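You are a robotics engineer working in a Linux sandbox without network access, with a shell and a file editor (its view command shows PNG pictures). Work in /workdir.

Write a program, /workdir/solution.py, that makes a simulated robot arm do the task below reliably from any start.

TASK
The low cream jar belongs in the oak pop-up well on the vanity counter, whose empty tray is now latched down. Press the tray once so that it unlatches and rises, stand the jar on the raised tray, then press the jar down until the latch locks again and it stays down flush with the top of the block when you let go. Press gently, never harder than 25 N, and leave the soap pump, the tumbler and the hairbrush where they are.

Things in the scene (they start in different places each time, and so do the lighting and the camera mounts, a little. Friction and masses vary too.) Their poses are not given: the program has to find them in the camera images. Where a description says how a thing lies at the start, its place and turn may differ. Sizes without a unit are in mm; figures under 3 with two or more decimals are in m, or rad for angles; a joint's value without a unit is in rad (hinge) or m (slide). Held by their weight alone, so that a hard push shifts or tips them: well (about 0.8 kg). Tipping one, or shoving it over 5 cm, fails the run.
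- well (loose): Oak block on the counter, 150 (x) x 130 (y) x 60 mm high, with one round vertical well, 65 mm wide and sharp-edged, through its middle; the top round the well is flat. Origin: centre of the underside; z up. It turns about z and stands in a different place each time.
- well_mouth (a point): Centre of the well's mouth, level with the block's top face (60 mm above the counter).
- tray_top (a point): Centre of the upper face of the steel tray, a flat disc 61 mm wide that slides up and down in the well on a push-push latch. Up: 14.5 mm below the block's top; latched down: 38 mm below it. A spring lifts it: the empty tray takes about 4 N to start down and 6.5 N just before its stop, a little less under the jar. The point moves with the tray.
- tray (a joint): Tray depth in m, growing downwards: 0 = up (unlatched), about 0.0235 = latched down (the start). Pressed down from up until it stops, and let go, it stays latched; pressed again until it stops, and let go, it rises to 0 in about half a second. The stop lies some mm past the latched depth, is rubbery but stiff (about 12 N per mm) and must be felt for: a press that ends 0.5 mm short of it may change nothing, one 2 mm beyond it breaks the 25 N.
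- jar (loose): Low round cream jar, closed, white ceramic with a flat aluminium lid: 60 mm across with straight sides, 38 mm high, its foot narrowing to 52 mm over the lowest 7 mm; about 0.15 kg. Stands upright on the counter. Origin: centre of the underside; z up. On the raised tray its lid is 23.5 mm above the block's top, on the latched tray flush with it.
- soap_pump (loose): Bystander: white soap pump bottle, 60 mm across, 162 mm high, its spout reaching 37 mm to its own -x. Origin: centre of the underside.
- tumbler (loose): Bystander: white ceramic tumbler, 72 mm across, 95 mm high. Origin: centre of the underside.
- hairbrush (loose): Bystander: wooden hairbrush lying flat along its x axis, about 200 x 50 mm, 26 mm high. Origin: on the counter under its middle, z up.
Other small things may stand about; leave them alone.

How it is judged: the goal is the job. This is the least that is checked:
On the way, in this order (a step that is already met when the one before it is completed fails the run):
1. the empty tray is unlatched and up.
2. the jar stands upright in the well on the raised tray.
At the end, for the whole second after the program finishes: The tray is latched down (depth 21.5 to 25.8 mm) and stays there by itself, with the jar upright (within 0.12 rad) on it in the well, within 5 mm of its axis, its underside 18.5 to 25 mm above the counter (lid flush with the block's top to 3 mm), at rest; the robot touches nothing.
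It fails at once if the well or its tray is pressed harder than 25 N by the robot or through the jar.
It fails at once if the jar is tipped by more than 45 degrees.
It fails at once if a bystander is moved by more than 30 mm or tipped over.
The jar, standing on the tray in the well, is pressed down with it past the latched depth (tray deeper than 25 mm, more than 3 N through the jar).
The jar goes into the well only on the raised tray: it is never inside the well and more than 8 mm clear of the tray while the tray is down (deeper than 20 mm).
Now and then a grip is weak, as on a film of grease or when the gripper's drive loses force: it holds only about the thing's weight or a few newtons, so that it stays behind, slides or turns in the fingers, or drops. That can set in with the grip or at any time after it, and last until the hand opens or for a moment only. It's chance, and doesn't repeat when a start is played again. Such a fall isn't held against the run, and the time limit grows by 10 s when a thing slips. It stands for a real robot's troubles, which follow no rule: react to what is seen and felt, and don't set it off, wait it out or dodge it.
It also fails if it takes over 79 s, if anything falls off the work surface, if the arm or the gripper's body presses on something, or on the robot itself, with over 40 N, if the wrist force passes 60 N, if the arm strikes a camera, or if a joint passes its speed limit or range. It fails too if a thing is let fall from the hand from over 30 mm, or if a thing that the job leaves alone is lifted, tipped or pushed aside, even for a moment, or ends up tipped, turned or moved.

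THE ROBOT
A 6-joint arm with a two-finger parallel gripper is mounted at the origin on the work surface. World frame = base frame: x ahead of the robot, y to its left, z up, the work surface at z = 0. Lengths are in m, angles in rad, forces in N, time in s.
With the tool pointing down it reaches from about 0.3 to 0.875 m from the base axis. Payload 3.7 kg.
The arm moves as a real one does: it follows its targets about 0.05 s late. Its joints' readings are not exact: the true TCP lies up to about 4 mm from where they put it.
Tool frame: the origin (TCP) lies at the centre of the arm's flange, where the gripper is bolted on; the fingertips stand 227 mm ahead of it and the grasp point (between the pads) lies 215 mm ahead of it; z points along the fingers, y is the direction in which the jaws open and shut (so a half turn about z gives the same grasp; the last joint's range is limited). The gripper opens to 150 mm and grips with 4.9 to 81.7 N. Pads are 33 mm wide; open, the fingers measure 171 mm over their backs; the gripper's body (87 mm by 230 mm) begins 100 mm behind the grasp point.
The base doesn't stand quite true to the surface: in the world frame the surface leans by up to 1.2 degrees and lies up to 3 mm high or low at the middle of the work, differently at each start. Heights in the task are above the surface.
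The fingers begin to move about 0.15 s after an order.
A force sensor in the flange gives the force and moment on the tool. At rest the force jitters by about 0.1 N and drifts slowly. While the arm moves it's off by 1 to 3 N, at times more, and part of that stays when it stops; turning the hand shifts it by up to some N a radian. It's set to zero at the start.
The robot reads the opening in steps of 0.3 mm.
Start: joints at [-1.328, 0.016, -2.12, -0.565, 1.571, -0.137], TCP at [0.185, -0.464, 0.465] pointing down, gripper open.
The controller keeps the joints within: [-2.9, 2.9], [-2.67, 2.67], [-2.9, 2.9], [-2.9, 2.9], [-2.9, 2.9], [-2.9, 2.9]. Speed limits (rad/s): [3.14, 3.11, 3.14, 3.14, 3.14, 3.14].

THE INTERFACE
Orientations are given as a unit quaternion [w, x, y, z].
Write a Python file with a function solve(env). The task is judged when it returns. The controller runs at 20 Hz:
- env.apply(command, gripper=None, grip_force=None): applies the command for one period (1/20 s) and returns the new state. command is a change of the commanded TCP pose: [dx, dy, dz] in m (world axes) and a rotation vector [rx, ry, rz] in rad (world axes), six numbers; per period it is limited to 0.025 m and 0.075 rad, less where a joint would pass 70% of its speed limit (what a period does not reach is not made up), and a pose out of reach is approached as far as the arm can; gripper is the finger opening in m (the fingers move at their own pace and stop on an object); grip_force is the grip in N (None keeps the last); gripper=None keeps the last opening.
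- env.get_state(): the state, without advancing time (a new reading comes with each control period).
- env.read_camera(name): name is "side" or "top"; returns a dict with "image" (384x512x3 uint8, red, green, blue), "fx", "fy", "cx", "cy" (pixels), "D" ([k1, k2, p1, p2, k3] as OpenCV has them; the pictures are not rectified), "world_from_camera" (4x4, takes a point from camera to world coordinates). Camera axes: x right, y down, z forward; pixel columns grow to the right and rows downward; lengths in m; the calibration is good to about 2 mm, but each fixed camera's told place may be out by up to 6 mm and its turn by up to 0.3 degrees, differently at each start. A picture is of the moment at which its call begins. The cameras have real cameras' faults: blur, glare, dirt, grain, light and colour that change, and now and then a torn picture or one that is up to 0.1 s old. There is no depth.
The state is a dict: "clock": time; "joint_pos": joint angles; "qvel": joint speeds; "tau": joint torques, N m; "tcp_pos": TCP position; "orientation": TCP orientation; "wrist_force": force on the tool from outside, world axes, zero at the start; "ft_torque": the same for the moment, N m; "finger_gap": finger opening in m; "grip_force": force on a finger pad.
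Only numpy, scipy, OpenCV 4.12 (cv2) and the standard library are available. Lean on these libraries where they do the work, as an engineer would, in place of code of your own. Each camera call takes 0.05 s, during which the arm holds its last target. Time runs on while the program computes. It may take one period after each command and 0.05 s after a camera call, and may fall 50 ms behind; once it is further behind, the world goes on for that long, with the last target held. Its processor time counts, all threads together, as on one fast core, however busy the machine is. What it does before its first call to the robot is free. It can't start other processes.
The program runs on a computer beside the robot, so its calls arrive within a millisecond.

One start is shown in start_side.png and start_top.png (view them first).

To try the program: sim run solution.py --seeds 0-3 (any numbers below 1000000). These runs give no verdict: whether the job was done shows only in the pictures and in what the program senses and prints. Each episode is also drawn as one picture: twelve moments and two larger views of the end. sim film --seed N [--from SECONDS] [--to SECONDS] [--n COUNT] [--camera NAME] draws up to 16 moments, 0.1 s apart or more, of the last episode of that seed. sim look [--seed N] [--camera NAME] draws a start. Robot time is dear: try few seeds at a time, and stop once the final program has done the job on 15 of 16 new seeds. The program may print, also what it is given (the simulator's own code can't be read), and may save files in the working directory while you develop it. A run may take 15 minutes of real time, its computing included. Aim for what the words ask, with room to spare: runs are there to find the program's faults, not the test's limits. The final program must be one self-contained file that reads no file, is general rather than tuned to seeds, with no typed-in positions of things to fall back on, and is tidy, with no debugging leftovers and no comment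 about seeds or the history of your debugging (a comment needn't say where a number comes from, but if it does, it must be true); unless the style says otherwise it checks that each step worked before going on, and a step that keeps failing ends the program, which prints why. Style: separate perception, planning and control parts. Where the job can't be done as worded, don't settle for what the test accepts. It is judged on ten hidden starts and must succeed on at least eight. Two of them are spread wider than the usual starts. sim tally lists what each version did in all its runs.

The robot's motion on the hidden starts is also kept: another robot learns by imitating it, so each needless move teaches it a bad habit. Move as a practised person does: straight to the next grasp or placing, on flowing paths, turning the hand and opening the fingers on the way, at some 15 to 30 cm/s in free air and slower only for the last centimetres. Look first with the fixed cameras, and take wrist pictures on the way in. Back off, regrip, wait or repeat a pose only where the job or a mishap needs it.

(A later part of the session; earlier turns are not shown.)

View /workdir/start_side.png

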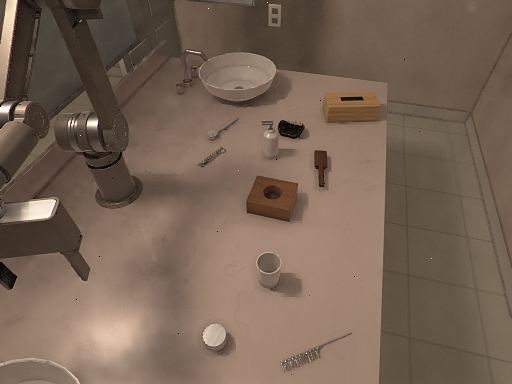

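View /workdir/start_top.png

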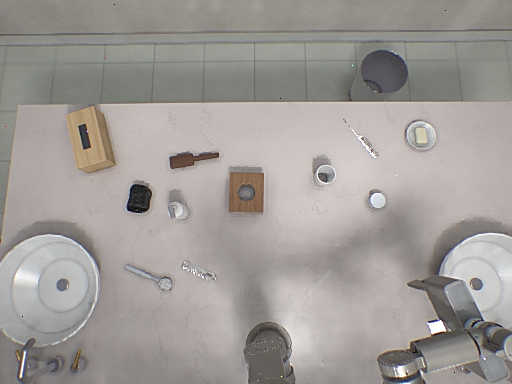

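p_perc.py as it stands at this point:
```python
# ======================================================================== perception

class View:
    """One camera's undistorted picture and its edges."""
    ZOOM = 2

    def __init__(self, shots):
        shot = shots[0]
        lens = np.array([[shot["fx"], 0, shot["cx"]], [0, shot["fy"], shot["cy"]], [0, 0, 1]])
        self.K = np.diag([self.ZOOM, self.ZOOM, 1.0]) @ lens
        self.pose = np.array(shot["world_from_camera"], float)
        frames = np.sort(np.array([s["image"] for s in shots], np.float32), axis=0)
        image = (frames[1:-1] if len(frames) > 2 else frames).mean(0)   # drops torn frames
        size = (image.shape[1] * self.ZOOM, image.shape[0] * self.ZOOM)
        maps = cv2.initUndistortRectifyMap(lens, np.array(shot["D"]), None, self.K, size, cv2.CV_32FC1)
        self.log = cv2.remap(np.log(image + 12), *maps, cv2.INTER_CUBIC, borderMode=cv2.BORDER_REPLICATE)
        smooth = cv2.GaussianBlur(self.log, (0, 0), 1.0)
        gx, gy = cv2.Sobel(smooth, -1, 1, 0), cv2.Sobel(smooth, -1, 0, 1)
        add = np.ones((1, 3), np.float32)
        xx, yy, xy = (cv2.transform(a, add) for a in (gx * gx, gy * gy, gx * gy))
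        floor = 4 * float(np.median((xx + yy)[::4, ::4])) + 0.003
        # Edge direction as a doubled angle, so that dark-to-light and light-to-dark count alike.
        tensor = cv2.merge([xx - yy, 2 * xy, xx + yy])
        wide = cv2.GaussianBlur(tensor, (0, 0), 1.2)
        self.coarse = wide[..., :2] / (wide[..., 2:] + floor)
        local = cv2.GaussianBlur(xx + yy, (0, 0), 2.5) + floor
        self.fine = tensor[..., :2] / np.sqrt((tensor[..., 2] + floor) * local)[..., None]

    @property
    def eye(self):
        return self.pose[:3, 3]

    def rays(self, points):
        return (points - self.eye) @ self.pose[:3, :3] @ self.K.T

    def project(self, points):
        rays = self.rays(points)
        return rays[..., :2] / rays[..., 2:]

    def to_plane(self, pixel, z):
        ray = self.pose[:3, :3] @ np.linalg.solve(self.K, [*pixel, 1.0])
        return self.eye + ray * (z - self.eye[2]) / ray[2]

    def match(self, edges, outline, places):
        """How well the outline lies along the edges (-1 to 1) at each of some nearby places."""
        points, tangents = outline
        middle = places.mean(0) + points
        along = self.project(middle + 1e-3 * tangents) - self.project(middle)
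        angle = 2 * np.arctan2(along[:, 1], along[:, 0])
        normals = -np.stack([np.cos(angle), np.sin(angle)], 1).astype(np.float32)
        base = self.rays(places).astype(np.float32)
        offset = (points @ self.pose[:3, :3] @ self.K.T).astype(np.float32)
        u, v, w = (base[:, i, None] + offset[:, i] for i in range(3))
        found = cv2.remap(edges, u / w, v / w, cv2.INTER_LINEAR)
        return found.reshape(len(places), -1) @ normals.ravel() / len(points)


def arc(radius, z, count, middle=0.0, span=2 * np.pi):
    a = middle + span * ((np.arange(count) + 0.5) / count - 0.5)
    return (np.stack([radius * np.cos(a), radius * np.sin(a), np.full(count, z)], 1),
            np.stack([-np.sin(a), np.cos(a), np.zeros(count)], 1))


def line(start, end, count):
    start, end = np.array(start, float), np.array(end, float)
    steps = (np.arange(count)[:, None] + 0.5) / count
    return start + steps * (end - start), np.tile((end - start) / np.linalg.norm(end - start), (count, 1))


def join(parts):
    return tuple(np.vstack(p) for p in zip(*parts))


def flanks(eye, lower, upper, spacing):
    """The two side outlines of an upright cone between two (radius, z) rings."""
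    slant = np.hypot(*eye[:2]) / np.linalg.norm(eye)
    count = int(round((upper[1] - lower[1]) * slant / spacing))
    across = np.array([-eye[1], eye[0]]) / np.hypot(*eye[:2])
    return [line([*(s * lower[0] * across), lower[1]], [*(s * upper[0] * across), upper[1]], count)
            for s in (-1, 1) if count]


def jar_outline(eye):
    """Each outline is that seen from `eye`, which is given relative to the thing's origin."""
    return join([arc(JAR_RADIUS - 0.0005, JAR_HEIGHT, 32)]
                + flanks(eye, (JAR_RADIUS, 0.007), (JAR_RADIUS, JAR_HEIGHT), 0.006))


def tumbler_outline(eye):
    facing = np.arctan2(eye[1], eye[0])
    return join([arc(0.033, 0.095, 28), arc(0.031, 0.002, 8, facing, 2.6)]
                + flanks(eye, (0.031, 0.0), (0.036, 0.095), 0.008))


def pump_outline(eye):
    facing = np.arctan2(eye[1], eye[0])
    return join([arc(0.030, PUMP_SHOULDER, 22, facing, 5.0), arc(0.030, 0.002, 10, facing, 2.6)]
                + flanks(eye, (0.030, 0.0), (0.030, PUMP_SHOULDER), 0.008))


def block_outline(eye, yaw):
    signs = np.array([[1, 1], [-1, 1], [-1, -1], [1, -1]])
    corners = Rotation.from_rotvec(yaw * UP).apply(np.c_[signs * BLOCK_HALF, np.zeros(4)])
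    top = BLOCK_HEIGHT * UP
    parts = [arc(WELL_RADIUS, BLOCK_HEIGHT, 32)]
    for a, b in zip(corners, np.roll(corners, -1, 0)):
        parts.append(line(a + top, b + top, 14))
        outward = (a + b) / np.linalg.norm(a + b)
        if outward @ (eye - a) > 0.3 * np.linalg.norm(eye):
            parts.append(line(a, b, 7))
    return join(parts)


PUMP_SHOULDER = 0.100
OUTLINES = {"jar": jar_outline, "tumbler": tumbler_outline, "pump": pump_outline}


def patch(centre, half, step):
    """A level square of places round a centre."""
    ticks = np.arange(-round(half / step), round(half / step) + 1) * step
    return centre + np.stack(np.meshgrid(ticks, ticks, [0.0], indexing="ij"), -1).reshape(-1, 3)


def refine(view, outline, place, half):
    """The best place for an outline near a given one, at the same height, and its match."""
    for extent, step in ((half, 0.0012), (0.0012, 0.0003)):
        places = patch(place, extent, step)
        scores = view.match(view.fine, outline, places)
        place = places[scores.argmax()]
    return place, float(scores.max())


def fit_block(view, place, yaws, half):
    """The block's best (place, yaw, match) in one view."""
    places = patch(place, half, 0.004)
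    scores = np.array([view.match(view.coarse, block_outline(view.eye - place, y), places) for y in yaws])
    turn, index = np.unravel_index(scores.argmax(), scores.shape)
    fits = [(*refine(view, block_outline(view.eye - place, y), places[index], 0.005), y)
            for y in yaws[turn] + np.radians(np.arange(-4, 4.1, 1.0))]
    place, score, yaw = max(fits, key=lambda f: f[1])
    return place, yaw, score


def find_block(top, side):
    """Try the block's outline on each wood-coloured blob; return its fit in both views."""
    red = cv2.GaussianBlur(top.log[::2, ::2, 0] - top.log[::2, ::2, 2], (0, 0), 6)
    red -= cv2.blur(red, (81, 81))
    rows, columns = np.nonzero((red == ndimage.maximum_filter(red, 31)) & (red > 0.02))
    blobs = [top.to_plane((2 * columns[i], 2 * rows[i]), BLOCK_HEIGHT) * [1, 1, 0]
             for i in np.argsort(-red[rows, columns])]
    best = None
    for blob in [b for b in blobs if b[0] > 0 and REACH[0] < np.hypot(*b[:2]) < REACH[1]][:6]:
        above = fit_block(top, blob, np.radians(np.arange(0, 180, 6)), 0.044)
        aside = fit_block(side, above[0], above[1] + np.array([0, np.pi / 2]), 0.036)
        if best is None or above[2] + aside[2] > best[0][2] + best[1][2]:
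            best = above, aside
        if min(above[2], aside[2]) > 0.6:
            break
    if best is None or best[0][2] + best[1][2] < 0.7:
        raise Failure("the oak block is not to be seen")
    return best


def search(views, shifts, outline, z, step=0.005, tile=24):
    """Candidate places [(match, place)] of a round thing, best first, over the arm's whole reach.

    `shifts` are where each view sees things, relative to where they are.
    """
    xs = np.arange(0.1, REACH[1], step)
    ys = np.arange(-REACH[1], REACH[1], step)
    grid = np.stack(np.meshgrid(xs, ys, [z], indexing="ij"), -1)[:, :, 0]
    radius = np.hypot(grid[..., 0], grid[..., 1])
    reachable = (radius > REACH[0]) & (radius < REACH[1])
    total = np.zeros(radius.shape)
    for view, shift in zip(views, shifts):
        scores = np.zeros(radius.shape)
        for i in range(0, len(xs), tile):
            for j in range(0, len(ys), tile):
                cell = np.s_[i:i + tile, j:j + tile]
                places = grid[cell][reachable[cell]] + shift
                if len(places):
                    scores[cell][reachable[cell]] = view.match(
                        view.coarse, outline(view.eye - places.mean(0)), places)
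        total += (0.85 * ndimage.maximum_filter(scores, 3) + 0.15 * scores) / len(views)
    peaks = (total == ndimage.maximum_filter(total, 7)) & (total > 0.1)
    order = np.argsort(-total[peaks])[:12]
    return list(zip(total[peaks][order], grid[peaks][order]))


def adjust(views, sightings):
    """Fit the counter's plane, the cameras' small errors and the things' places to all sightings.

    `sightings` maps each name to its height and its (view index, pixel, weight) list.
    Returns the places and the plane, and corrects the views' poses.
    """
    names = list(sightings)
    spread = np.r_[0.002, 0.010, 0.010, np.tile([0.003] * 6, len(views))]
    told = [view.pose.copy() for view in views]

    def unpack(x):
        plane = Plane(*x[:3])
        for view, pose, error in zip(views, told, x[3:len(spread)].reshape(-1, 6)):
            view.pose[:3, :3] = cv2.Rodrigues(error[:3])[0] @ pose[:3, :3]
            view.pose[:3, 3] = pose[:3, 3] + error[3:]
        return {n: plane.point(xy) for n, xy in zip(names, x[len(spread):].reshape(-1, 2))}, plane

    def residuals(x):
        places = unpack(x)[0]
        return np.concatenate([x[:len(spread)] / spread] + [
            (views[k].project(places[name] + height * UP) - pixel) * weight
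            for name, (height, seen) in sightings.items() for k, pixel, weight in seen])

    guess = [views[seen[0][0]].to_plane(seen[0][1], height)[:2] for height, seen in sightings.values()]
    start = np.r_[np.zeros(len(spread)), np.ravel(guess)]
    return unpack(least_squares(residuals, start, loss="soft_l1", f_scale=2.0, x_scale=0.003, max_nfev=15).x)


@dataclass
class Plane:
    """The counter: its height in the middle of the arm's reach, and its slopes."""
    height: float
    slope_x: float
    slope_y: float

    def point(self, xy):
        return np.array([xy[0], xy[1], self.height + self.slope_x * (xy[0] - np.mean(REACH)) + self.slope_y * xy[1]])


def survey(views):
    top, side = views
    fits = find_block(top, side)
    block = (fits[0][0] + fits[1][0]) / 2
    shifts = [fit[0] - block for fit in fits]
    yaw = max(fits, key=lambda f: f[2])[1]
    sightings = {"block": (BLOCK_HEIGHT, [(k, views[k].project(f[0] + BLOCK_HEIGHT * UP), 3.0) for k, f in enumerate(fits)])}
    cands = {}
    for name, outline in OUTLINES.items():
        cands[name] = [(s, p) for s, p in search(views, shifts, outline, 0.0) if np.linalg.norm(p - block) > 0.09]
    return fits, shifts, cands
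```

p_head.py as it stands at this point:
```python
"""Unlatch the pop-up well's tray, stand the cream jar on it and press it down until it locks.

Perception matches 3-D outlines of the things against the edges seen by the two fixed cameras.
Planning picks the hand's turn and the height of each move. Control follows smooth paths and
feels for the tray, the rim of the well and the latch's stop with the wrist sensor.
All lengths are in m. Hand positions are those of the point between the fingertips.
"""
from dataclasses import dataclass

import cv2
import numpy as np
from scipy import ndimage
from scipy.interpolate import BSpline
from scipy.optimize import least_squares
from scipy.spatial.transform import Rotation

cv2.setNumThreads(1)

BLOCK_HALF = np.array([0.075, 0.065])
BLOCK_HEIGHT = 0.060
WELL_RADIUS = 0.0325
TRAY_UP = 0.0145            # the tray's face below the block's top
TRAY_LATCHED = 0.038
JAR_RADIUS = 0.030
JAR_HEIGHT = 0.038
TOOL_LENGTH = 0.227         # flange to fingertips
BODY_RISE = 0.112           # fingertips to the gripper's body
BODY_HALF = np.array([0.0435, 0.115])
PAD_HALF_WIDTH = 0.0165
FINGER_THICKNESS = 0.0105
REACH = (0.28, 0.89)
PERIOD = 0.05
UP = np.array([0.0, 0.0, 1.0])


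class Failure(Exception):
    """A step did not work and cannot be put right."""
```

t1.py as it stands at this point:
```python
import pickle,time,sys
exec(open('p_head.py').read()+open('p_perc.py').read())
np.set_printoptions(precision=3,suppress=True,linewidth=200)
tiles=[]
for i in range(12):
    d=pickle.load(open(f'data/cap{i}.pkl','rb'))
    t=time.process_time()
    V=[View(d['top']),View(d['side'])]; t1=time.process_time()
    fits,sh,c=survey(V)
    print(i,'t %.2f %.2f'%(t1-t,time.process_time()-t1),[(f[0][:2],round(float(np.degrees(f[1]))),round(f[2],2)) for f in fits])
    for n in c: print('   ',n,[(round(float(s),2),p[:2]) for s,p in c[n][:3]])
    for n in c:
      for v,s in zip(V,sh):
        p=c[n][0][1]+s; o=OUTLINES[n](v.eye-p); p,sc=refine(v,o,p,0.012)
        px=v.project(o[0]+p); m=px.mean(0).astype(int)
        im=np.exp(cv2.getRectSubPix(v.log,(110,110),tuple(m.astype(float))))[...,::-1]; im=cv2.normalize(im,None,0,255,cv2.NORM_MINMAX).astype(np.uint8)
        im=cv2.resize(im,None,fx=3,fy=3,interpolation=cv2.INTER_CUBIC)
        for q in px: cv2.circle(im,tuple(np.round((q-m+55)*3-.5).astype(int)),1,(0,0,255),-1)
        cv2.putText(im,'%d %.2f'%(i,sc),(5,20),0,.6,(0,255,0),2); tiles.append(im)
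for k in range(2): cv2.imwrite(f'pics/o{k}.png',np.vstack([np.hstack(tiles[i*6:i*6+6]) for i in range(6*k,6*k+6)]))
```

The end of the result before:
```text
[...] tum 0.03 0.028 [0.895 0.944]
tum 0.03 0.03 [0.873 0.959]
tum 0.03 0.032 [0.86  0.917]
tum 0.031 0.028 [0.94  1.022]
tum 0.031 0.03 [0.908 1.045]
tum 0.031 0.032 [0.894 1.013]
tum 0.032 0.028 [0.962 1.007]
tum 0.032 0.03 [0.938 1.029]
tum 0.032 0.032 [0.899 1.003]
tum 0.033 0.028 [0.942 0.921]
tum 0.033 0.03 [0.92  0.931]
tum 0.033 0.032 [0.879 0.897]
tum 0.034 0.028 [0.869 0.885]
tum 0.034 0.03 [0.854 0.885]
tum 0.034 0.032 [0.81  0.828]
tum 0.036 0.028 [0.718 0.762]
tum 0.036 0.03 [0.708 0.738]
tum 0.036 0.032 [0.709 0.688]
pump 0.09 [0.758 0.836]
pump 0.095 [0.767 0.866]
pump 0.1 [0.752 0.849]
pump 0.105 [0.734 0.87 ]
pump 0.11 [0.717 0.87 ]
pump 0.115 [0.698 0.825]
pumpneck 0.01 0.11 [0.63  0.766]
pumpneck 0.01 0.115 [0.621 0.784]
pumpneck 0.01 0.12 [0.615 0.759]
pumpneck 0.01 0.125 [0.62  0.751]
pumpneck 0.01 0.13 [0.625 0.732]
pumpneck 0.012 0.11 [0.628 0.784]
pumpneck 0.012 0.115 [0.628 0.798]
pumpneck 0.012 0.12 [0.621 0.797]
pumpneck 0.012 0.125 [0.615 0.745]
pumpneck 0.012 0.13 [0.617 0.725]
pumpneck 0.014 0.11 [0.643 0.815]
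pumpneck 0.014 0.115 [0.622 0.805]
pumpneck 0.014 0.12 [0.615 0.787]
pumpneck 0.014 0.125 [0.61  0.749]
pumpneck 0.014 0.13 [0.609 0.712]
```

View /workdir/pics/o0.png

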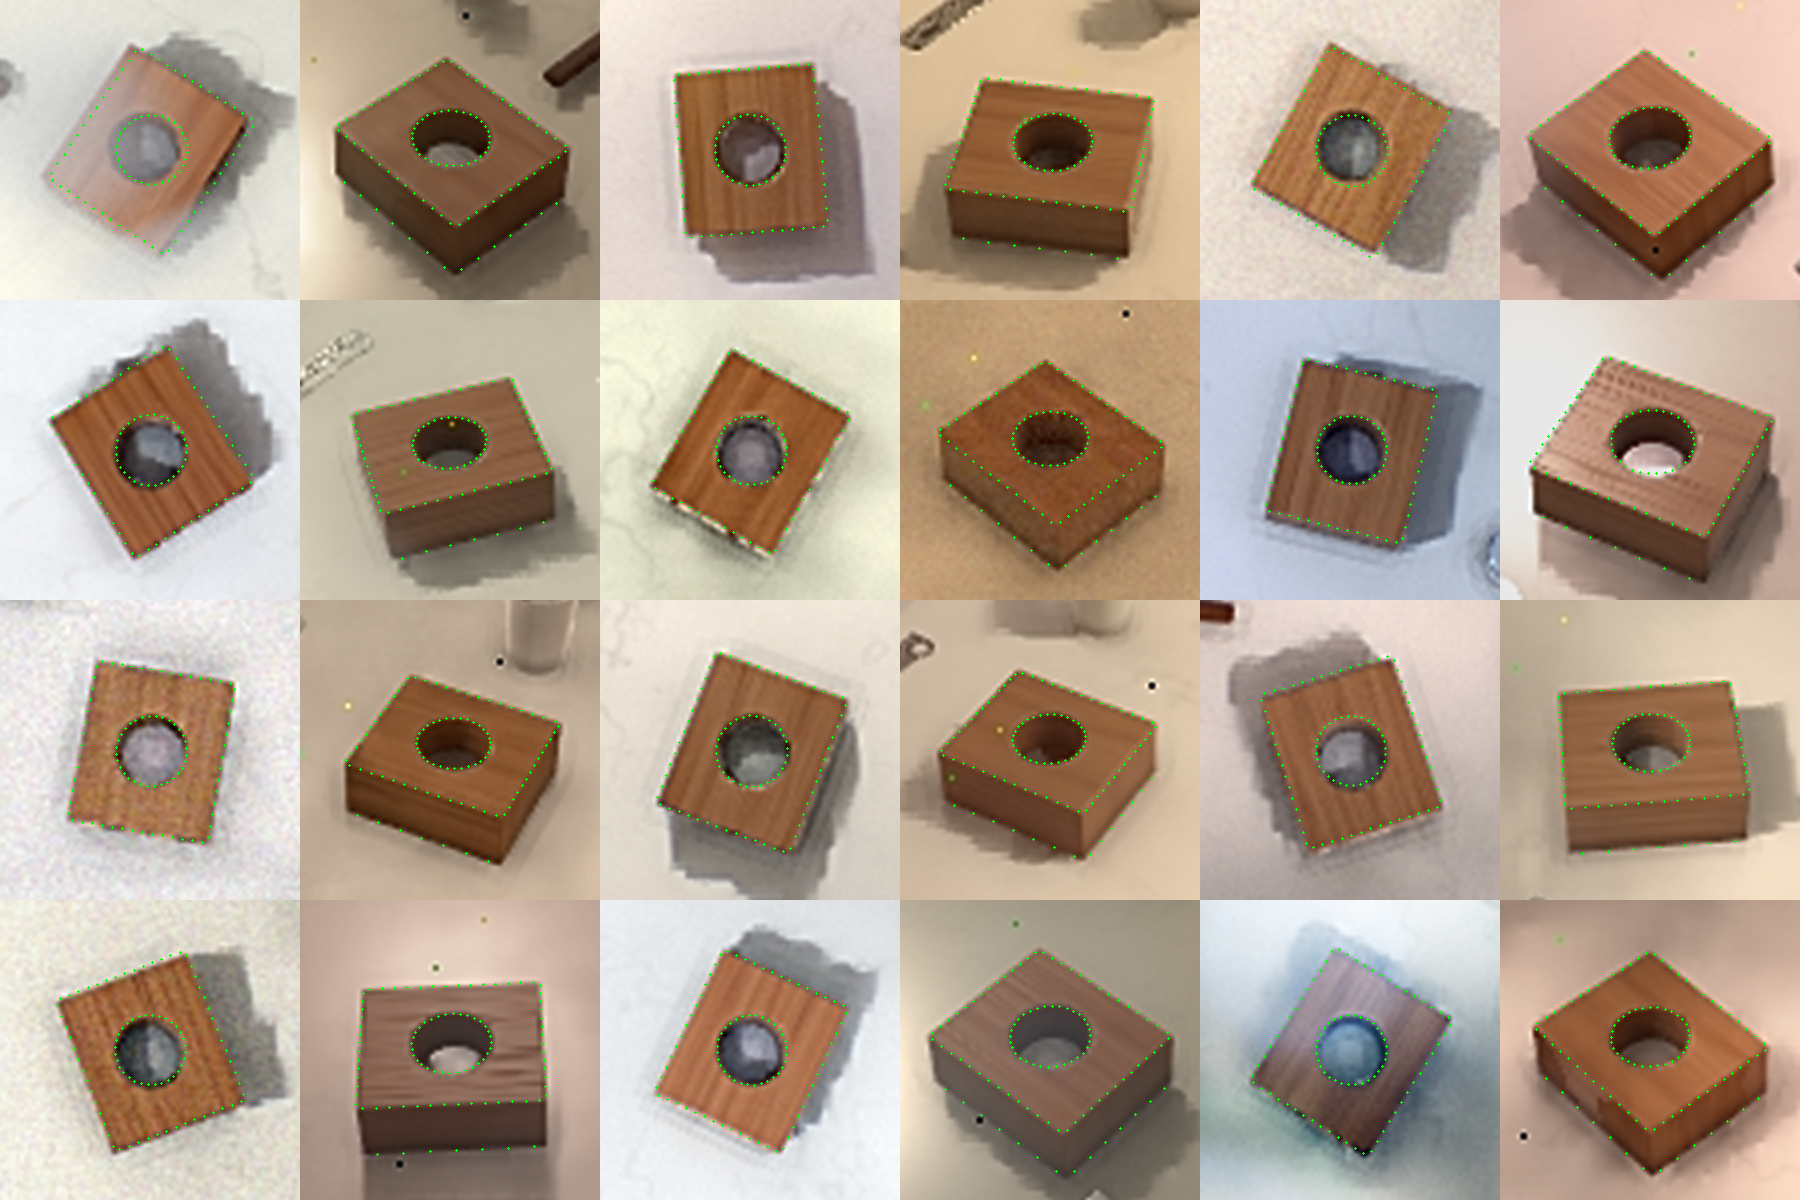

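```bash
cd /workdir; python3 - <<'E'
s=open('p_perc.py').read()
s=s[:s.index('def survey(views):')]
s=s.replace("arc(JAR_RADIUS - 0.0005, JAR_HEIGHT, 32)","arc(0.0292, JAR_HEIGHT, 32)")
s=s.replace("""arc(0.033, 0.095, 28), arc(0.031, 0.002, 8, facing, 2.6)]
                + flanks(eye, (0.031, 0.0)""","""arc(0.0315, 0.095, 28), arc(0.030, 0.002, 8, facing, 2.6)]
                + flanks(eye, (0.030, 0.0)""")
s=s.replace("""arc(0.030, PUMP_SHOULDER, 22, facing, 5.0), arc(0.030, 0.002, 10, facing, 2.6)]
                + flanks(eye, (0.030, 0.0), (0.030, PUMP_SHOULDER), 0.008))""","""arc(0.030, 0.100, 22, facing, 5.0), arc(0.030, 0.002, 10, facing, 2.6),
                 arc(0.014, 0.112, 10, facing, 4.5)] + flanks(eye, (0.030, 0.0), (0.030, 0.100), 0.008))""")
s=s.replace("PUMP_SHOULDER = 0.100\n","")
s=s.replace("places[index], 0.005), y)","places[index], 0.012), y)").replace("np.arange(-4, 4.1, 1.0)","np.arange(-6, 6.1, 1.0)")
s=s.replace("""        if min(above[2], aside[2]) > 0.6:""","""        if min(above[2], aside[2]) > 0.7:""").replace("best[1][2] < 0.7","best[1][2] < 1.1")
s=s.replace("""OUTLINES = {"jar": jar_outline, "tumbler": tumbler_outline, "pump": pump_outline}
""","""ROUND_THINGS = {            # outline, radius, height
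    "jar": (jar_outline, JAR_RADIUS, JAR_HEIGHT),
    "tumbler": (tumbler_outline, 0.036, 0.095),
    "pump": (pump_outline, 0.040, 0.162),
}
""")
s+='''@dataclass
class Sighting:
    """A round thing's place as fitted in each view, and how well it matches."""
    places: list
    scores: list
    quality: float

    @property
    def place(self):
        return self.places[0]


def sight(views, shifts, outline, place):
    """Fit an outline in each view; views that disagree on the place lower its quality."""
    fits = [refine(v, outline(v.eye - place), place + s, 0.013) for v, s in zip(views, shifts)]
    places, scores = zip(*fits)
    mismatch = np.linalg.norm((places[0] - shifts[0]) - (places[1] - shifts[1]))
    return Sighting(places, scores, np.mean(scores) - 20 * max(0.0, mismatch - 0.010))


@dataclass
class Scene:
    counter: Plane
    block: np.ndarray       # centre of the underside
    block_yaw: float
    things: dict            # name of a round thing -> centre of its underside
    clutter: np.ndarray     # points of other, dark things on the counter


def find_clutter(top, counter):
    """Where the top view is far darker than the counter round about."""
    light = top.log[::4, ::4].mean(2)
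    rows, columns = np.nonzero(light < cv2.blur(light, (41, 41)) - 0.6)
    rays = np.c_[4 * columns, 4 * rows, np.ones(len(rows))] @ np.linalg.inv(top.K).T @ top.pose[:3, :3].T
    return top.eye + rays * (counter.height + 0.02 - top.eye[2]) / rays[:, 2:]


def survey(views):
    """Find the block and the three round things in the top and side views."""
    fits = find_block(*views)
    block = (fits[0][0] + fits[1][0]) / 2
    shifts = [fit[0] - block for fit in fits]
    options = []
    for outline, _, _ in ROUND_THINGS.values():
        places = [p for _, p in search(views, shifts, outline, 0.0) if np.linalg.norm(p - block) > 0.09]
        options.append([sight(views, shifts, outline, p) for p in places[:6]])
    apart = [choice for choice in itertools.product(*options)
             if all(np.linalg.norm(a.place - b.place) > 0.058 for a, b in itertools.combinations(choice, 2))]
    if not apart:
        raise Failure("the jar, the tumbler and the pump cannot be told apart")
    found = dict(zip(ROUND_THINGS, max(apart, key=lambda choice: sum(s.quality for s in choice))))
    if found["jar"].quality < 0.5:
        raise Failure("the jar is not to be seen")

    def pixels(places, scores, height, weight):
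        return height, [(k, view.project(place + height * UP), weight * np.clip(score - 0.3, 0.05, 0.7) / 0.7)
                        for k, (view, place, score) in enumerate(zip(views, places, scores))]

    sightings = {"block": pixels([f[0] for f in fits], [f[2] for f in fits], BLOCK_HEIGHT, 3.0),
                 "jar": pixels(found["jar"].places, found["jar"].scores, JAR_HEIGHT, 2.5),
                 "tumbler": pixels(found["tumbler"].places, found["tumbler"].scores, 0.08, 1.2),
                 "pump": pixels(found["pump"].places, found["pump"].scores, 0.07, 0.5)}
    places, counter = adjust(views, sightings)
    global DBG; DBG = fits, options, found, sightings  #DBG
    return Scene(counter, places.pop("block"), max(fits, key=lambda f: f[2])[1], places,
                 find_clutter(views[0], counter))


'''
open('p_perc.py','w').write(s)
h=open('p_head.py').read().replace("from dataclasses","import itertools\nfrom dataclasses").replace("from scipy.interpolate import BSpline\n","")
open('p_head.py','w').write(h)
E
cat > t1.py <<'E'
import pickle,time,sys
exec(open('p_head.py').read()+open('p_perc.py').read())
np.set_printoptions(precision=4,suppress=True,linewidth=200)
for i in range(12):
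    d=pickle.load(open(f'data/cap{i}.pkl','rb'))
    t=time.process_time()
    V=[View(d['top']),View(d['side'])]
    sc=survey(V); fits,opt,found,sg=DBG
    print(i,'t %.2f'%(time.process_time()-t),sc.block,[round(f[2],2) for f in fits],np.array(list(vars(sc.counter).values())),len(sc.clutter))
    for (n,f),o in zip(found.items(),opt):
        h,seen=sg[n]
        print('   ',n,sc.things[n],np.round(f.scores,2),'q %.2f'%f.quality,np.round([x.quality for x in o if np.linalg.norm(x.place-f.place)>.04],2),'res',np.round([V[k].project(sc.things[n]+h*UP)-p for k,p,w in seen],1).ravel())
E
python3 t1.py
```

```text
0 t 0.44 [0.5891 0.0757 0.0008] [1.05, 1.39] [0.0002 0.0004 0.0068] 247
    jar [ 0.5679 -0.1674 -0.0009] [1.34 1.39] q 1.36 [0.71 0.29 0.55 0.54 0.46] res [ 0.1 -0.1 -0.  -0.1]
    tumbler [ 0.6122 -0.2615 -0.0015] [0.94 1.15] q 1.05 [0.39 0.48 0.48 0.12 0.33] res [-0.5 -0.6 -0.4  0.2]
    pump [0.5448 0.359  0.0027] [0.74 0.94] q 0.81 [ 0.73  0.48  0.43 -0.03  0.23] res [-1.6  1.   0.3  1.5]
1 t 0.42 [ 0.4372  0.0544 -0.0016] [1.18, 1.3] [-0.0002  0.0063 -0.0083] 222
    jar [ 0.5012 -0.1894  0.0008] [1.13 1.15] q 1.14 [0.73 0.33 0.45 0.47 0.55] res [-0.1  0.4  0.3  0.1]
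    tumbler [ 0.4826  0.3285 -0.0036] [1.2  1.08] q 1.14 [0.52 0.48 0.21 0.21 0.41] res [-0.1  0.8  0.8  0.4]
    pump [ 0.4813 -0.3112  0.0017] [0.48 0.75] q 0.60 [0.81 0.4  0.32 0.19 0.05] res [-2.5  0.2 -0.1  0.3]
2 t 0.40 [ 0.4325 -0.0394 -0.0008] [1.21, 1.43] [-0.0001  0.0023  0.0088] 409
    jar [ 0.4342 -0.2513 -0.0026] [0.96 0.94] q 0.95 [0.52 0.27 0.66 0.47 0.52] res [ 0.2  0.4  0.3 -0. ]
    tumbler [0.4903 0.3556 0.0028] [1.11 1.19] q 1.15 [0.42 0.41 0.2  0.26 0.26] res [-0.1  0.6  0.6  0.3]
    pump [ 0.6346 -0.2071 -0.0018] [0.64 0.83] q 0.73 [0.81 0.23 0.32 0.07 0.27] res [-0.7  1.3  0.3  0.3]
3 t 0.44 [ 0.4469  0.1378 -0.0008] [1.15, 1.35] [-0.0007  0.0033  0.003 ] 407
    jar [ 0.3881  0.4545 -0.    ] [0.85 0.99] q 0.92 [0.25 0.64 0.61 0.12 0.59] res [ 0.  -0.2 -0.1 -0.1]
    tumbler [ 0.4553 -0.2909 -0.0021] [0.89 1.15] q 1.02 [0.64 0.43 0.47 0.35 0.31] res [ 0.6 -0.1  0.  -0.3]
    pump [ 0.613  -0.2308 -0.0014] [0.68 0.84] q 0.76 [0.8  0.43 0.34 0.33 0.26] res [ 0.9  0.4  0.2 -0.3]
4 t 0.38 [0.5057 0.0604 0.0003] [1.09, 1.06] [-0.     -0.      0.0053] 211
    jar [0.4885 0.4388 0.0023] [0.73 1.15] q 0.94 [0.61 0.33 0.6  0.3  0.5 ] res [-0.3 -0.5 -0.2  0.1]
    tumbler [ 0.4958 -0.2976 -0.0016] [0.51 0.76] q 0.63 [0.58 0.43 0.22 0.21 0.13] res [-2.  -3.8 -0.6  0.1]
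    pump [ 0.6453 -0.2308 -0.0012] [0.63 0.52] q 0.58 [ 0.19  0.35  0.14 -0.11  0.15] res [-0.5  0.1 -0.1  1. ]
5 t 0.40 [ 0.6127 -0.0333 -0.0004] [1.13, 1.23] [-0.0001  0.0025  0.0122] 445
    jar [ 0.5176 -0.1922 -0.0026] [0.9  1.31] q 1.10 [0.67 0.58 0.41 0.25 0.6 ] res [ 0.4  0.2  0.2 -0.2]
    tumbler [ 0.6071 -0.2489 -0.0031] [0.99 1.22] q 1.11 [0.67 0.55 0.43 0.36 0.25] res [-0.6 -1.  -0.7  0.3]
    pump [0.478  0.3188 0.0036] [0.74 0.93] q 0.70 [0.76 0.39 0.46 0.21 0.34] res [-2.1  1.4  0.5  2. ]
6 t 0.39 [0.5243 0.1287 0.0009] [1.13, 1.41] [0.0002 0.0022 0.006 ] 383
    jar [ 0.4389 -0.3015 -0.0019] [0.56 0.89] q 0.73 [0.37 0.38 0.61 0.59 0.43] res [ 0.9  0.5  0.1 -0.1]
    tumbler [0.5539 0.336  0.0022] [0.71 0.82] q 0.76 [0.66 0.05 0.27 0.26 0.27] res [-0.3 -0.9 -0.6  0.1]
    pump [ 0.632  -0.2528 -0.0012] [0.62 0.81] q 0.71 [0.34 0.19 0.27 0.2  0.2 ] res [-3.1  1.9  0.2  1.1]
7 t 0.40 [0.4739 0.1438 0.0006] [1.05, 1.32] [0.0001 0.001  0.0039] 360
    jar [ 0.6062 -0.3038 -0.001 ] [1.03 0.87] q 0.95 [0.34 0.73 0.29 0.47 0.27] res [-0.1 -0.  -0.   0.1]
    tumbler [0.469  0.3898 0.0016] [1.09 0.92] q 1.01 [0.61 0.34 0.31 0.36 0.25] res [-0.4  0.  -0.1  1. ]
    pump [ 0.4302 -0.3271 -0.0013] [0.59 0.72] q 0.66 [ 0.73  0.39  0.03  0.28 -0.07] res [ 0.3 -0.2 -0.1 -0.2]
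8 t 0.41 [ 0.5529  0.0388 -0.0002] [1.08, 1.29] [-0.0002 -0.0025 -0.0027] 447
    jar [ 0.3986 -0.2805  0.001 ] [1.05 1.17] q 1.11 [0.74 0.55 0.42 0.41 0.06] res [-0.1 -0.  -0.   0. ]
    tumbler [ 0.5097  0.35   -0.001 ] [0.88 0.92] q 0.90 [0.76 0.45 0.07 0.29 0.3 ] res [-0.1  0.3  0.3  0.2]
    pump [ 0.5695 -0.2176  0.0004] [0.66 0.99] q 0.82 [0.68 0.42 0.24 0.08 0.13] res [-1.2  0.7  0.1  0.3]
9 t 0.41 [0.4733 0.0044 0.0005] [1.2, 1.41] [ 0.0004 -0.0007 -0.0076] 361
    jar [ 0.5512  0.3828 -0.0025] [0.68 1.32] q 1.00 [0.65 0.25 0.49 0.34 0.39] res [ 0.3  0.5  0.2 -0.1]
    tumbler [ 0.6011 -0.2007  0.0019] [0.87 1.19] q 1.03 [0.51 0.3  0.4  0.08 0.19] res [-0.6 -0.5 -0.3  0.2]
    pump [ 0.393  -0.3247  0.003 ] [0.58 0.88] q 0.73 [0.79 0.33 0.33 0.32 0.24] res [-1.7  1.9  0.2  0.4]
10 t 0.41 [ 0.4934 -0.0348  0.0005] [1.22, 1.32] [ 0.0007 -0.001   0.0082] 606
    jar [ 0.4659 -0.3193 -0.0018] [1.36 1.43] q 1.39 [0.46 0.68 0.48 0.6  0.33] res [ 0.1  0.   0.  -0. ]
    tumbler [0.4576 0.3008 0.0032] [1.03 1.2 ] q 1.11 [0.59 0.43 0.1  0.36 0.39] res [-0.1  0.3  0.3  0.3]
    pump [ 0.6248 -0.2456 -0.0014] [0.65 0.83] q 0.74 [0.83 0.48 0.12 0.23 0.07] res [-2.2 -1.  -0.5  0.7]
11 t 0.39 [ 0.4982  0.0029 -0.0008] [0.99, 1.29] [-0.0002  0.0061  0.0001] 113
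    jar [ 0.6881 -0.159   0.0004] [0.71 0.89] q 0.80 [0.32 0.53 0.33 0.4  0.49] res [-0.1  0.5  0.2  0.1]
    tumbler [ 0.4948 -0.3037 -0.0008] [0.85 1.01] q 0.93 [0.67 0.28 0.22 0.16 0.1 ] res [-0.  -0.7 -0.3 -0.1]
    pump [ 0.432   0.3293 -0.0011] [0.68 0.69] q 0.69 [ 0.58  0.15  0.16 -0.08 -0.1 ] res [-0.3  0.1  0.1  0.5]
```

```bash
cd /workdir; cat > p_plan.py <<'E'
# ======================================================================== planning
# A hand's yaw is the direction in which its jaws open.

def heading(yaw):
    return np.stack([np.cos(yaw), np.sin(yaw), np.zeros_like(yaw)], -1)


def obstacles(scene, names):
    """Rows of (x, y, radius, top): the named round things, and the block as a ring of posts."""
    rows = [[*scene.things[n][:2], ROUND_THINGS[n][1], scene.things[n][2] + ROUND_THINGS[n][2]]
            for n in names if n != "block"]
    if "block" in names:
        rim = block_outline(UP, scene.block_yaw)[0] + scene.block
        rows += [[x, y, 0.004, z] for x, y, z in rim]
    return np.array(rows)


def gaps(posts, xy, yaw, half):
    """Level distances [pose, post] between posts and a box (across, along the jaws) on the hand."""
    offset = posts[None, :, :2] - xy[:, None, :2]
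    local = np.stack([(offset * heading(yaw + a)[:, None, :2]).sum(-1) for a in (np.pi / 2, 0.0)], -1)
    return np.linalg.norm(np.maximum(np.abs(local) - half, 0), axis=-1) - posts[:, 2]


def finger_box(gap):
    return np.array([PAD_HALF_WIDTH, gap / 2 + FINGER_THICKNESS])


def clearance(posts, tip, yaws, gap):
    """The room between the hand and the posts at each yaw."""
    xy = np.tile(tip, (len(yaws), 1))
    room = [np.maximum(gaps(posts, xy, yaws, half), tip[2] + rise - posts[:, 3]).min(1)
            for half, rise in ((finger_box(gap), 0.0), (BODY_HALF, BODY_RISE))]
    return np.minimum(*room)


def choose_yaw(hand, stops, clutter=()):
    """The yaw nearest the present one that leaves room at every (tip, gap, posts) stop."""
    yaws = hand.yaw + np.radians(np.arange(-180, 181, 3.0))
    cost = 0.006 * np.abs(yaws - hand.yaw)
    room = np.full(len(yaws), np.inf)
    for tip, gap, posts in stops:
        room = np.minimum(room, clearance(posts, tip, yaws, gap))
        cost += np.abs(hand.last_joint(tip, yaws)) > 2.7
    tip, gap, _ = stops[0]
    if len(clutter):
        posts = np.c_[clutter[:, :2], np.zeros(len(clutter))]
        near = gaps(posts, np.tile(tip, (len(yaws), 1)), yaws, finger_box(gap)) < 0.012
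        cost += 0.002 * np.minimum(near.sum(1), 5)
    best = np.argmin(cost - np.minimum(room, 0.035))
    if room[best] < 0.004:
        raise Failure("the hand has no room between the bystanders")
    return yaws[best]


def plan_arch(start, goal, yaws, posts, half, hang=0.0, lead=(0.0, 0.0)):
    """The shortest smooth arch from start to goal that clears the posts: (points, yaws).

    `half` is the box round the fingers and their load, which hangs `hang` below the tips.
    `lead` gives the least lengths of the upright pieces at the two ends.
    """
    t = np.linspace(0, 1, 41)[:, None]
    weights = np.hstack([(1 - t) ** 2, 2 * t * (1 - t), t ** 2])
    share = np.r_[weights @ [0, 0, 0.5], (weights @ [0.5, 1, 1])[1:]]
    xy = start[:2] + share[:, None] * (goal - start)[:2]
    yaw = yaws[0] + (yaws[1] - yaws[0]) * share ** 2 * (3 - 2 * share)
    floor = np.full(len(xy), -np.inf)
    for box, drop in ((half, hang), (BODY_HALF, -BODY_RISE)):
        distance = gaps(posts, xy, yaw, box)
        margin = np.minimum(0.02, 0.7 * distance[[0, -1]].min(0))
        margin[margin <= 0] = 0.008
        floor = np.maximum(floor, np.where(distance < margin, posts[:, 3] + drop + 0.018, -np.inf).max(1))
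    floor[np.minimum(share, 1 - share) * np.linalg.norm((goal - start)[:2]) < 0.003] = -np.inf
    best = None
    for rise, fall, crown in itertools.product(*[np.arange(0, 0.2, 0.025)] * 2, (0.02, 0.04, 0.07)):
        low = np.array([start[2] + lead[0] + rise, goal[2] + lead[1] + fall])
        high = np.maximum(low + [crown if lead[0] else 0, crown], low.min() + crown)
        z = np.r_[weights @ [low[0], high[0], high.mean()], (weights @ [high.mean(), high[1], low[1]])[1:]]
        if (z >= floor).all():
            points = np.vstack([start, np.c_[xy, z], goal])
            length = np.linalg.norm(np.diff(points, axis=0), axis=1).sum() - 0.8 * crown
            if best is None or length < best[0]:
                best = length, points
    if best is None:
        raise Failure("there is no free path for the hand")
    return best[1], np.r_[yaw[0], yaw, yaw[-1]]


def time_path(points, yaws, end_speed=0.0, speed=0.28, accel=0.7, turn_rate=1.1):
    """Sample a path once a period, within limits on speed, acceleration and turning."""
    poses = np.c_[points, yaws]
    length = np.r_[0, np.cumsum(np.linalg.norm(np.diff(poses, axis=0) * [1, 1, 1, 0.02], axis=1))]
    s = np.linspace(0, length[-1], max(int(length[-1] / 0.002), 8))
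    ds = s[1]
    poses = np.stack([np.interp(s, length, column) for column in poses.T], 1)
    slope = ndimage.gaussian_filter1d(np.gradient(poses, ds, axis=0), 2, axis=0)
    bend = np.linalg.norm(np.gradient(slope[:, :3], ds, axis=0), axis=1)
    v = np.minimum(speed, np.minimum(np.sqrt(1.5 * accel / (bend + 1e-6)), turn_rate / (np.abs(slope[:, 3]) + 1e-6)))
    v[0], v[-1] = 0.0, end_speed
    for i in range(1, len(v)):
        v[i] = min(v[i], np.sqrt(v[i - 1] ** 2 + 2 * accel * ds))
    for i in range(len(v) - 2, -1, -1):
        v[i] = min(v[i], np.sqrt(v[i + 1] ** 2 + 2 * accel * ds))
    time = np.r_[0, np.cumsum(2 * ds / (v[1:] + v[:-1]))]
    ticks = np.linspace(0, time[-1], int(np.ceil(time[-1] / PERIOD)) + 1)[1:]
    return CubicHermiteSpline(time, poses, np.gradient(poses, ds, axis=0) * v[:, None])(ticks)


E
sed -i 's/^from scipy.optimize/from scipy.interpolate import CubicHermiteSpline\nfrom scipy.optimize/' p_head.py
cat > p_hand.py <<'E'
# ======================================================================== control

class Hand:
    """The downward-pointing hand: its commanded pose and its sensors."""

    def __init__(self, env):
        self.env = env
        self.state = env.get_state()
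        self.turn = self.orientation
        self.flange = np.array(self.state["tcp_pos"], float)
        jaws = self.turn.apply([0, 1, 0])
        self.yaw = np.arctan2(jaws[1], jaws[0])
        self.start = self.state["joint_pos"][5], self.yaw, np.arctan2(self.flange[1], self.flange[0])

    @property
    def orientation(self):
        return Rotation.from_quat(self.state["orientation"], scalar_first=True)

    @property
    def target(self):
        return self.flange - TOOL_LENGTH * UP

    @property
    def tip(self):
        return self.state["tcp_pos"] + self.orientation.apply([0, 0, TOOL_LENGTH])

    @property
    def force(self):
        return np.array(self.state["wrist_force"])

    @property
    def gap(self):
        return self.state["finger_gap"]

    def last_joint(self, tip, yaw):
        """Roughly the last joint's angle at a pose."""
        joint, yaw0, bearing0 = self.start
        return joint + (np.arctan2(tip[1], tip[0]) - bearing0) - (yaw - yaw0)

    def step(self, tip=None, yaw=None, gap=None, grip=None):
        """Command a pose for one period."""
        self.yaw = self.yaw if yaw is None else yaw
        move = np.zeros(3) if tip is None else tip - self.target
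        jaws = heading(self.yaw)
        turn = Rotation.from_matrix(np.c_[np.cross(jaws, -UP), jaws, -UP])
        self.state = self.env.apply(np.r_[move, (turn * self.turn.inv()).as_rotvec()], gap, grip)
        self.flange, self.turn = self.flange + move, turn

    def hold(self, periods, **fingers):
        for _ in range(periods):
            self.step(**fingers)

    def follow(self, poses, **fingers):
        for pose in poses:
            self.step(pose[:3], pose[3], **fingers)

    def straight(self, goal, **limits):
        return time_path(np.array([self.target, goal]), [self.yaw] * 2, **limits)

    def look(self, names, frames):
        shots = [[self.env.read_camera(name) for name in names] for _ in range(frames)]
        return [View(series) for series in zip(*shots)]


E
cat > p_explore.py <<'E'
def press(hand,zc):
    hand.hold(1); f0=hand.force[2]
    while hand.force[2]-f0<3 and hand.target[2]>zc-0.02: hand.step(hand.target-UP*0.0006)
    print('contact',hand.tip[2],zc,hand.state['clock'])
    while hand.force[2]-f0<13 and hand.target[2]>zc-0.04: hand.step(hand.target-UP*0.0002)
    hand.hold(2); print('stop',hand.tip[2],hand.force[2]-f0); z=hand.tip[2]
    for i in range(32): hand.step(hand.target+UP*0.001)
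    return z
def solve(env):
    hand=Hand(env)
    views=hand.look(('top','side'),4); sc=survey(views); env.note('scene',(vars(sc.counter),sc.block,sc.block_yaw,sc.things,[v.pose for v in views]))
    print(sc.block,sc.things,env.get_state()['clock'])
    by=obstacles(sc,['tumbler','pump'])
    mouth=sc.block+BLOCK_HEIGHT*UP; jar=sc.things['jar']+UP*0.02
    yaw=choose_yaw(hand,[(jar,.085,obstacles(sc,['tumbler','pump','block'])),(mouth-UP*.045,0,by)],sc.clutter)
    print('yaw',hand.yaw,yaw,hand.last_joint(mouth,yaw))
    hand.follow(time_path(*plan_arch(hand.target,mouth-UP*.026,(hand.yaw,yaw),by,finger_box(.1),lead=(0,.04))),gap=0,grip=20)
    hand.hold(3); hand.look(('top','side'),1); print(hand.state['joint_pos'])
    zs=press(hand,mouth[2]-TRAY_LATCHED)
    poses=time_path(*plan_arch(hand.target,jar,(yaw,yaw),obstacles(sc,['tumbler','pump','block','jar']),finger_box(.085),lead=(.03,.03)))
    for p in poses: hand.step(p[:3],p[3],gap=.085 if (p[2]>mouth[2]+.005) else None)
    hand.hold(3); hand.look(('top','side'),1)
    hand.hold(20,gap=.03,grip=30); hand.look(('top','side'),3)
    hand.follow(time_path(*plan_arch(hand.target,mouth+UP*.032,(yaw,yaw),obstacles(sc,['tumbler','pump','block']),np.array([.03,.041]),hang=.02,lead=(.015,.005))))
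    hand.hold(3); hand.look(('top','side'),3); hand.hold(1); f0=hand.force
    while hand.force[2]-f0[2]<3 and hand.target[2]>mouth[2]: hand.step(hand.target-UP*0.0008)
    hand.hold(3); print('placed',hand.tip-mouth,hand.force-f0)
    hand.hold(12,gap=.076)
    hand.follow(hand.straight(mouth+UP*.035)); hand.hold(20,gap=0); hand.look(('top','side'),3)
    press(hand,mouth[2]+.0235)
    hand.follow(hand.straight(mouth+UP*.06)); hand.look(('top','side'),1)
E
cat > p_dev.py <<'E'

_solve=solve
class Spy:
    def __init__(s,env): s.env=env; s.log=[]; s.pics=[]; s.notes=[]; s.cmd=np.zeros(6)
    def get_state(s): return s.env.get_state()
    def note(s,k,v): s.notes.append((k,v))
    def apply(s,c,gripper=None,grip_force=None):
        st=s.env.apply(c,gripper,grip_force); s.cmd=s.cmd+c; s.log.append((s.cmd,gripper,st)); return st
    def read_camera(s,n):
        t=s.env.get_state(); r=s.env.read_camera(n); s.pics.append((n,t,r)); return r
def solve(env):
    import pickle,time
    np.set_printoptions(precision=4,suppress=True,linewidth=200)
    s=Spy(env); s0=env.get_state()
    try: _solve(s)
    finally:
        name='data/run_%d.pkl'%(time.time_ns()//1000%10**10) if True else ''
        import hashlib
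        name='data/run_%s.pkl'%hashlib.md5(s.pics[0][2]['world_from_camera'].tobytes()).hexdigest()[:5]
        pickle.dump((s0,s.log,s.pics,s.notes),open(name,'wb')); print(name,'end',env.get_state()['clock'])
E
cat p_head.py p_perc.py p_plan.py p_hand.py p_explore.py p_dev.py > dev.py; sim run dev.py --seeds 0
```

```text
seed 0: ran (30.45 s, 1.1 s of it while the program computed)
  peaks (forces smoothed over 0.04 s; joint_speed as a share of its limit): {'wrist_N': 14.01, 'joint_speed': 0.21}
  printed:
    [0.5891 0.0757 0.0008] {'jar': array([ 0.5679, -0.1674, -0.0009]), 'tumbler': array([ 0.6122, -0.2615, -0.0015]), 'pump': array([0.5448, 0.359 , 0.0027])} 0.875
    yaw -2.7617821112149774 -2.7617821112149774 1.181951773589714
    [ 0.0142  0.6292 -2.0948 -1.1529  1.5702  1.2042]
    contact 0.026672936524296587 0.022757426442769124 5.1667
    stop 0.020789844255077405 14.090450079073978
    placed [ 0.0005 -0.0001  0.0061] [0.8595 0.2213 3.2899]
    contact 0.08768290856336117 0.08425742644276912 19.5167
    stop 0.0588481678860972 13.34831985106356
    data/run_372f4.pkl end 29.15
seed 0 drawn, picture: /workdir/pics/film_13_0.png
1 run
```

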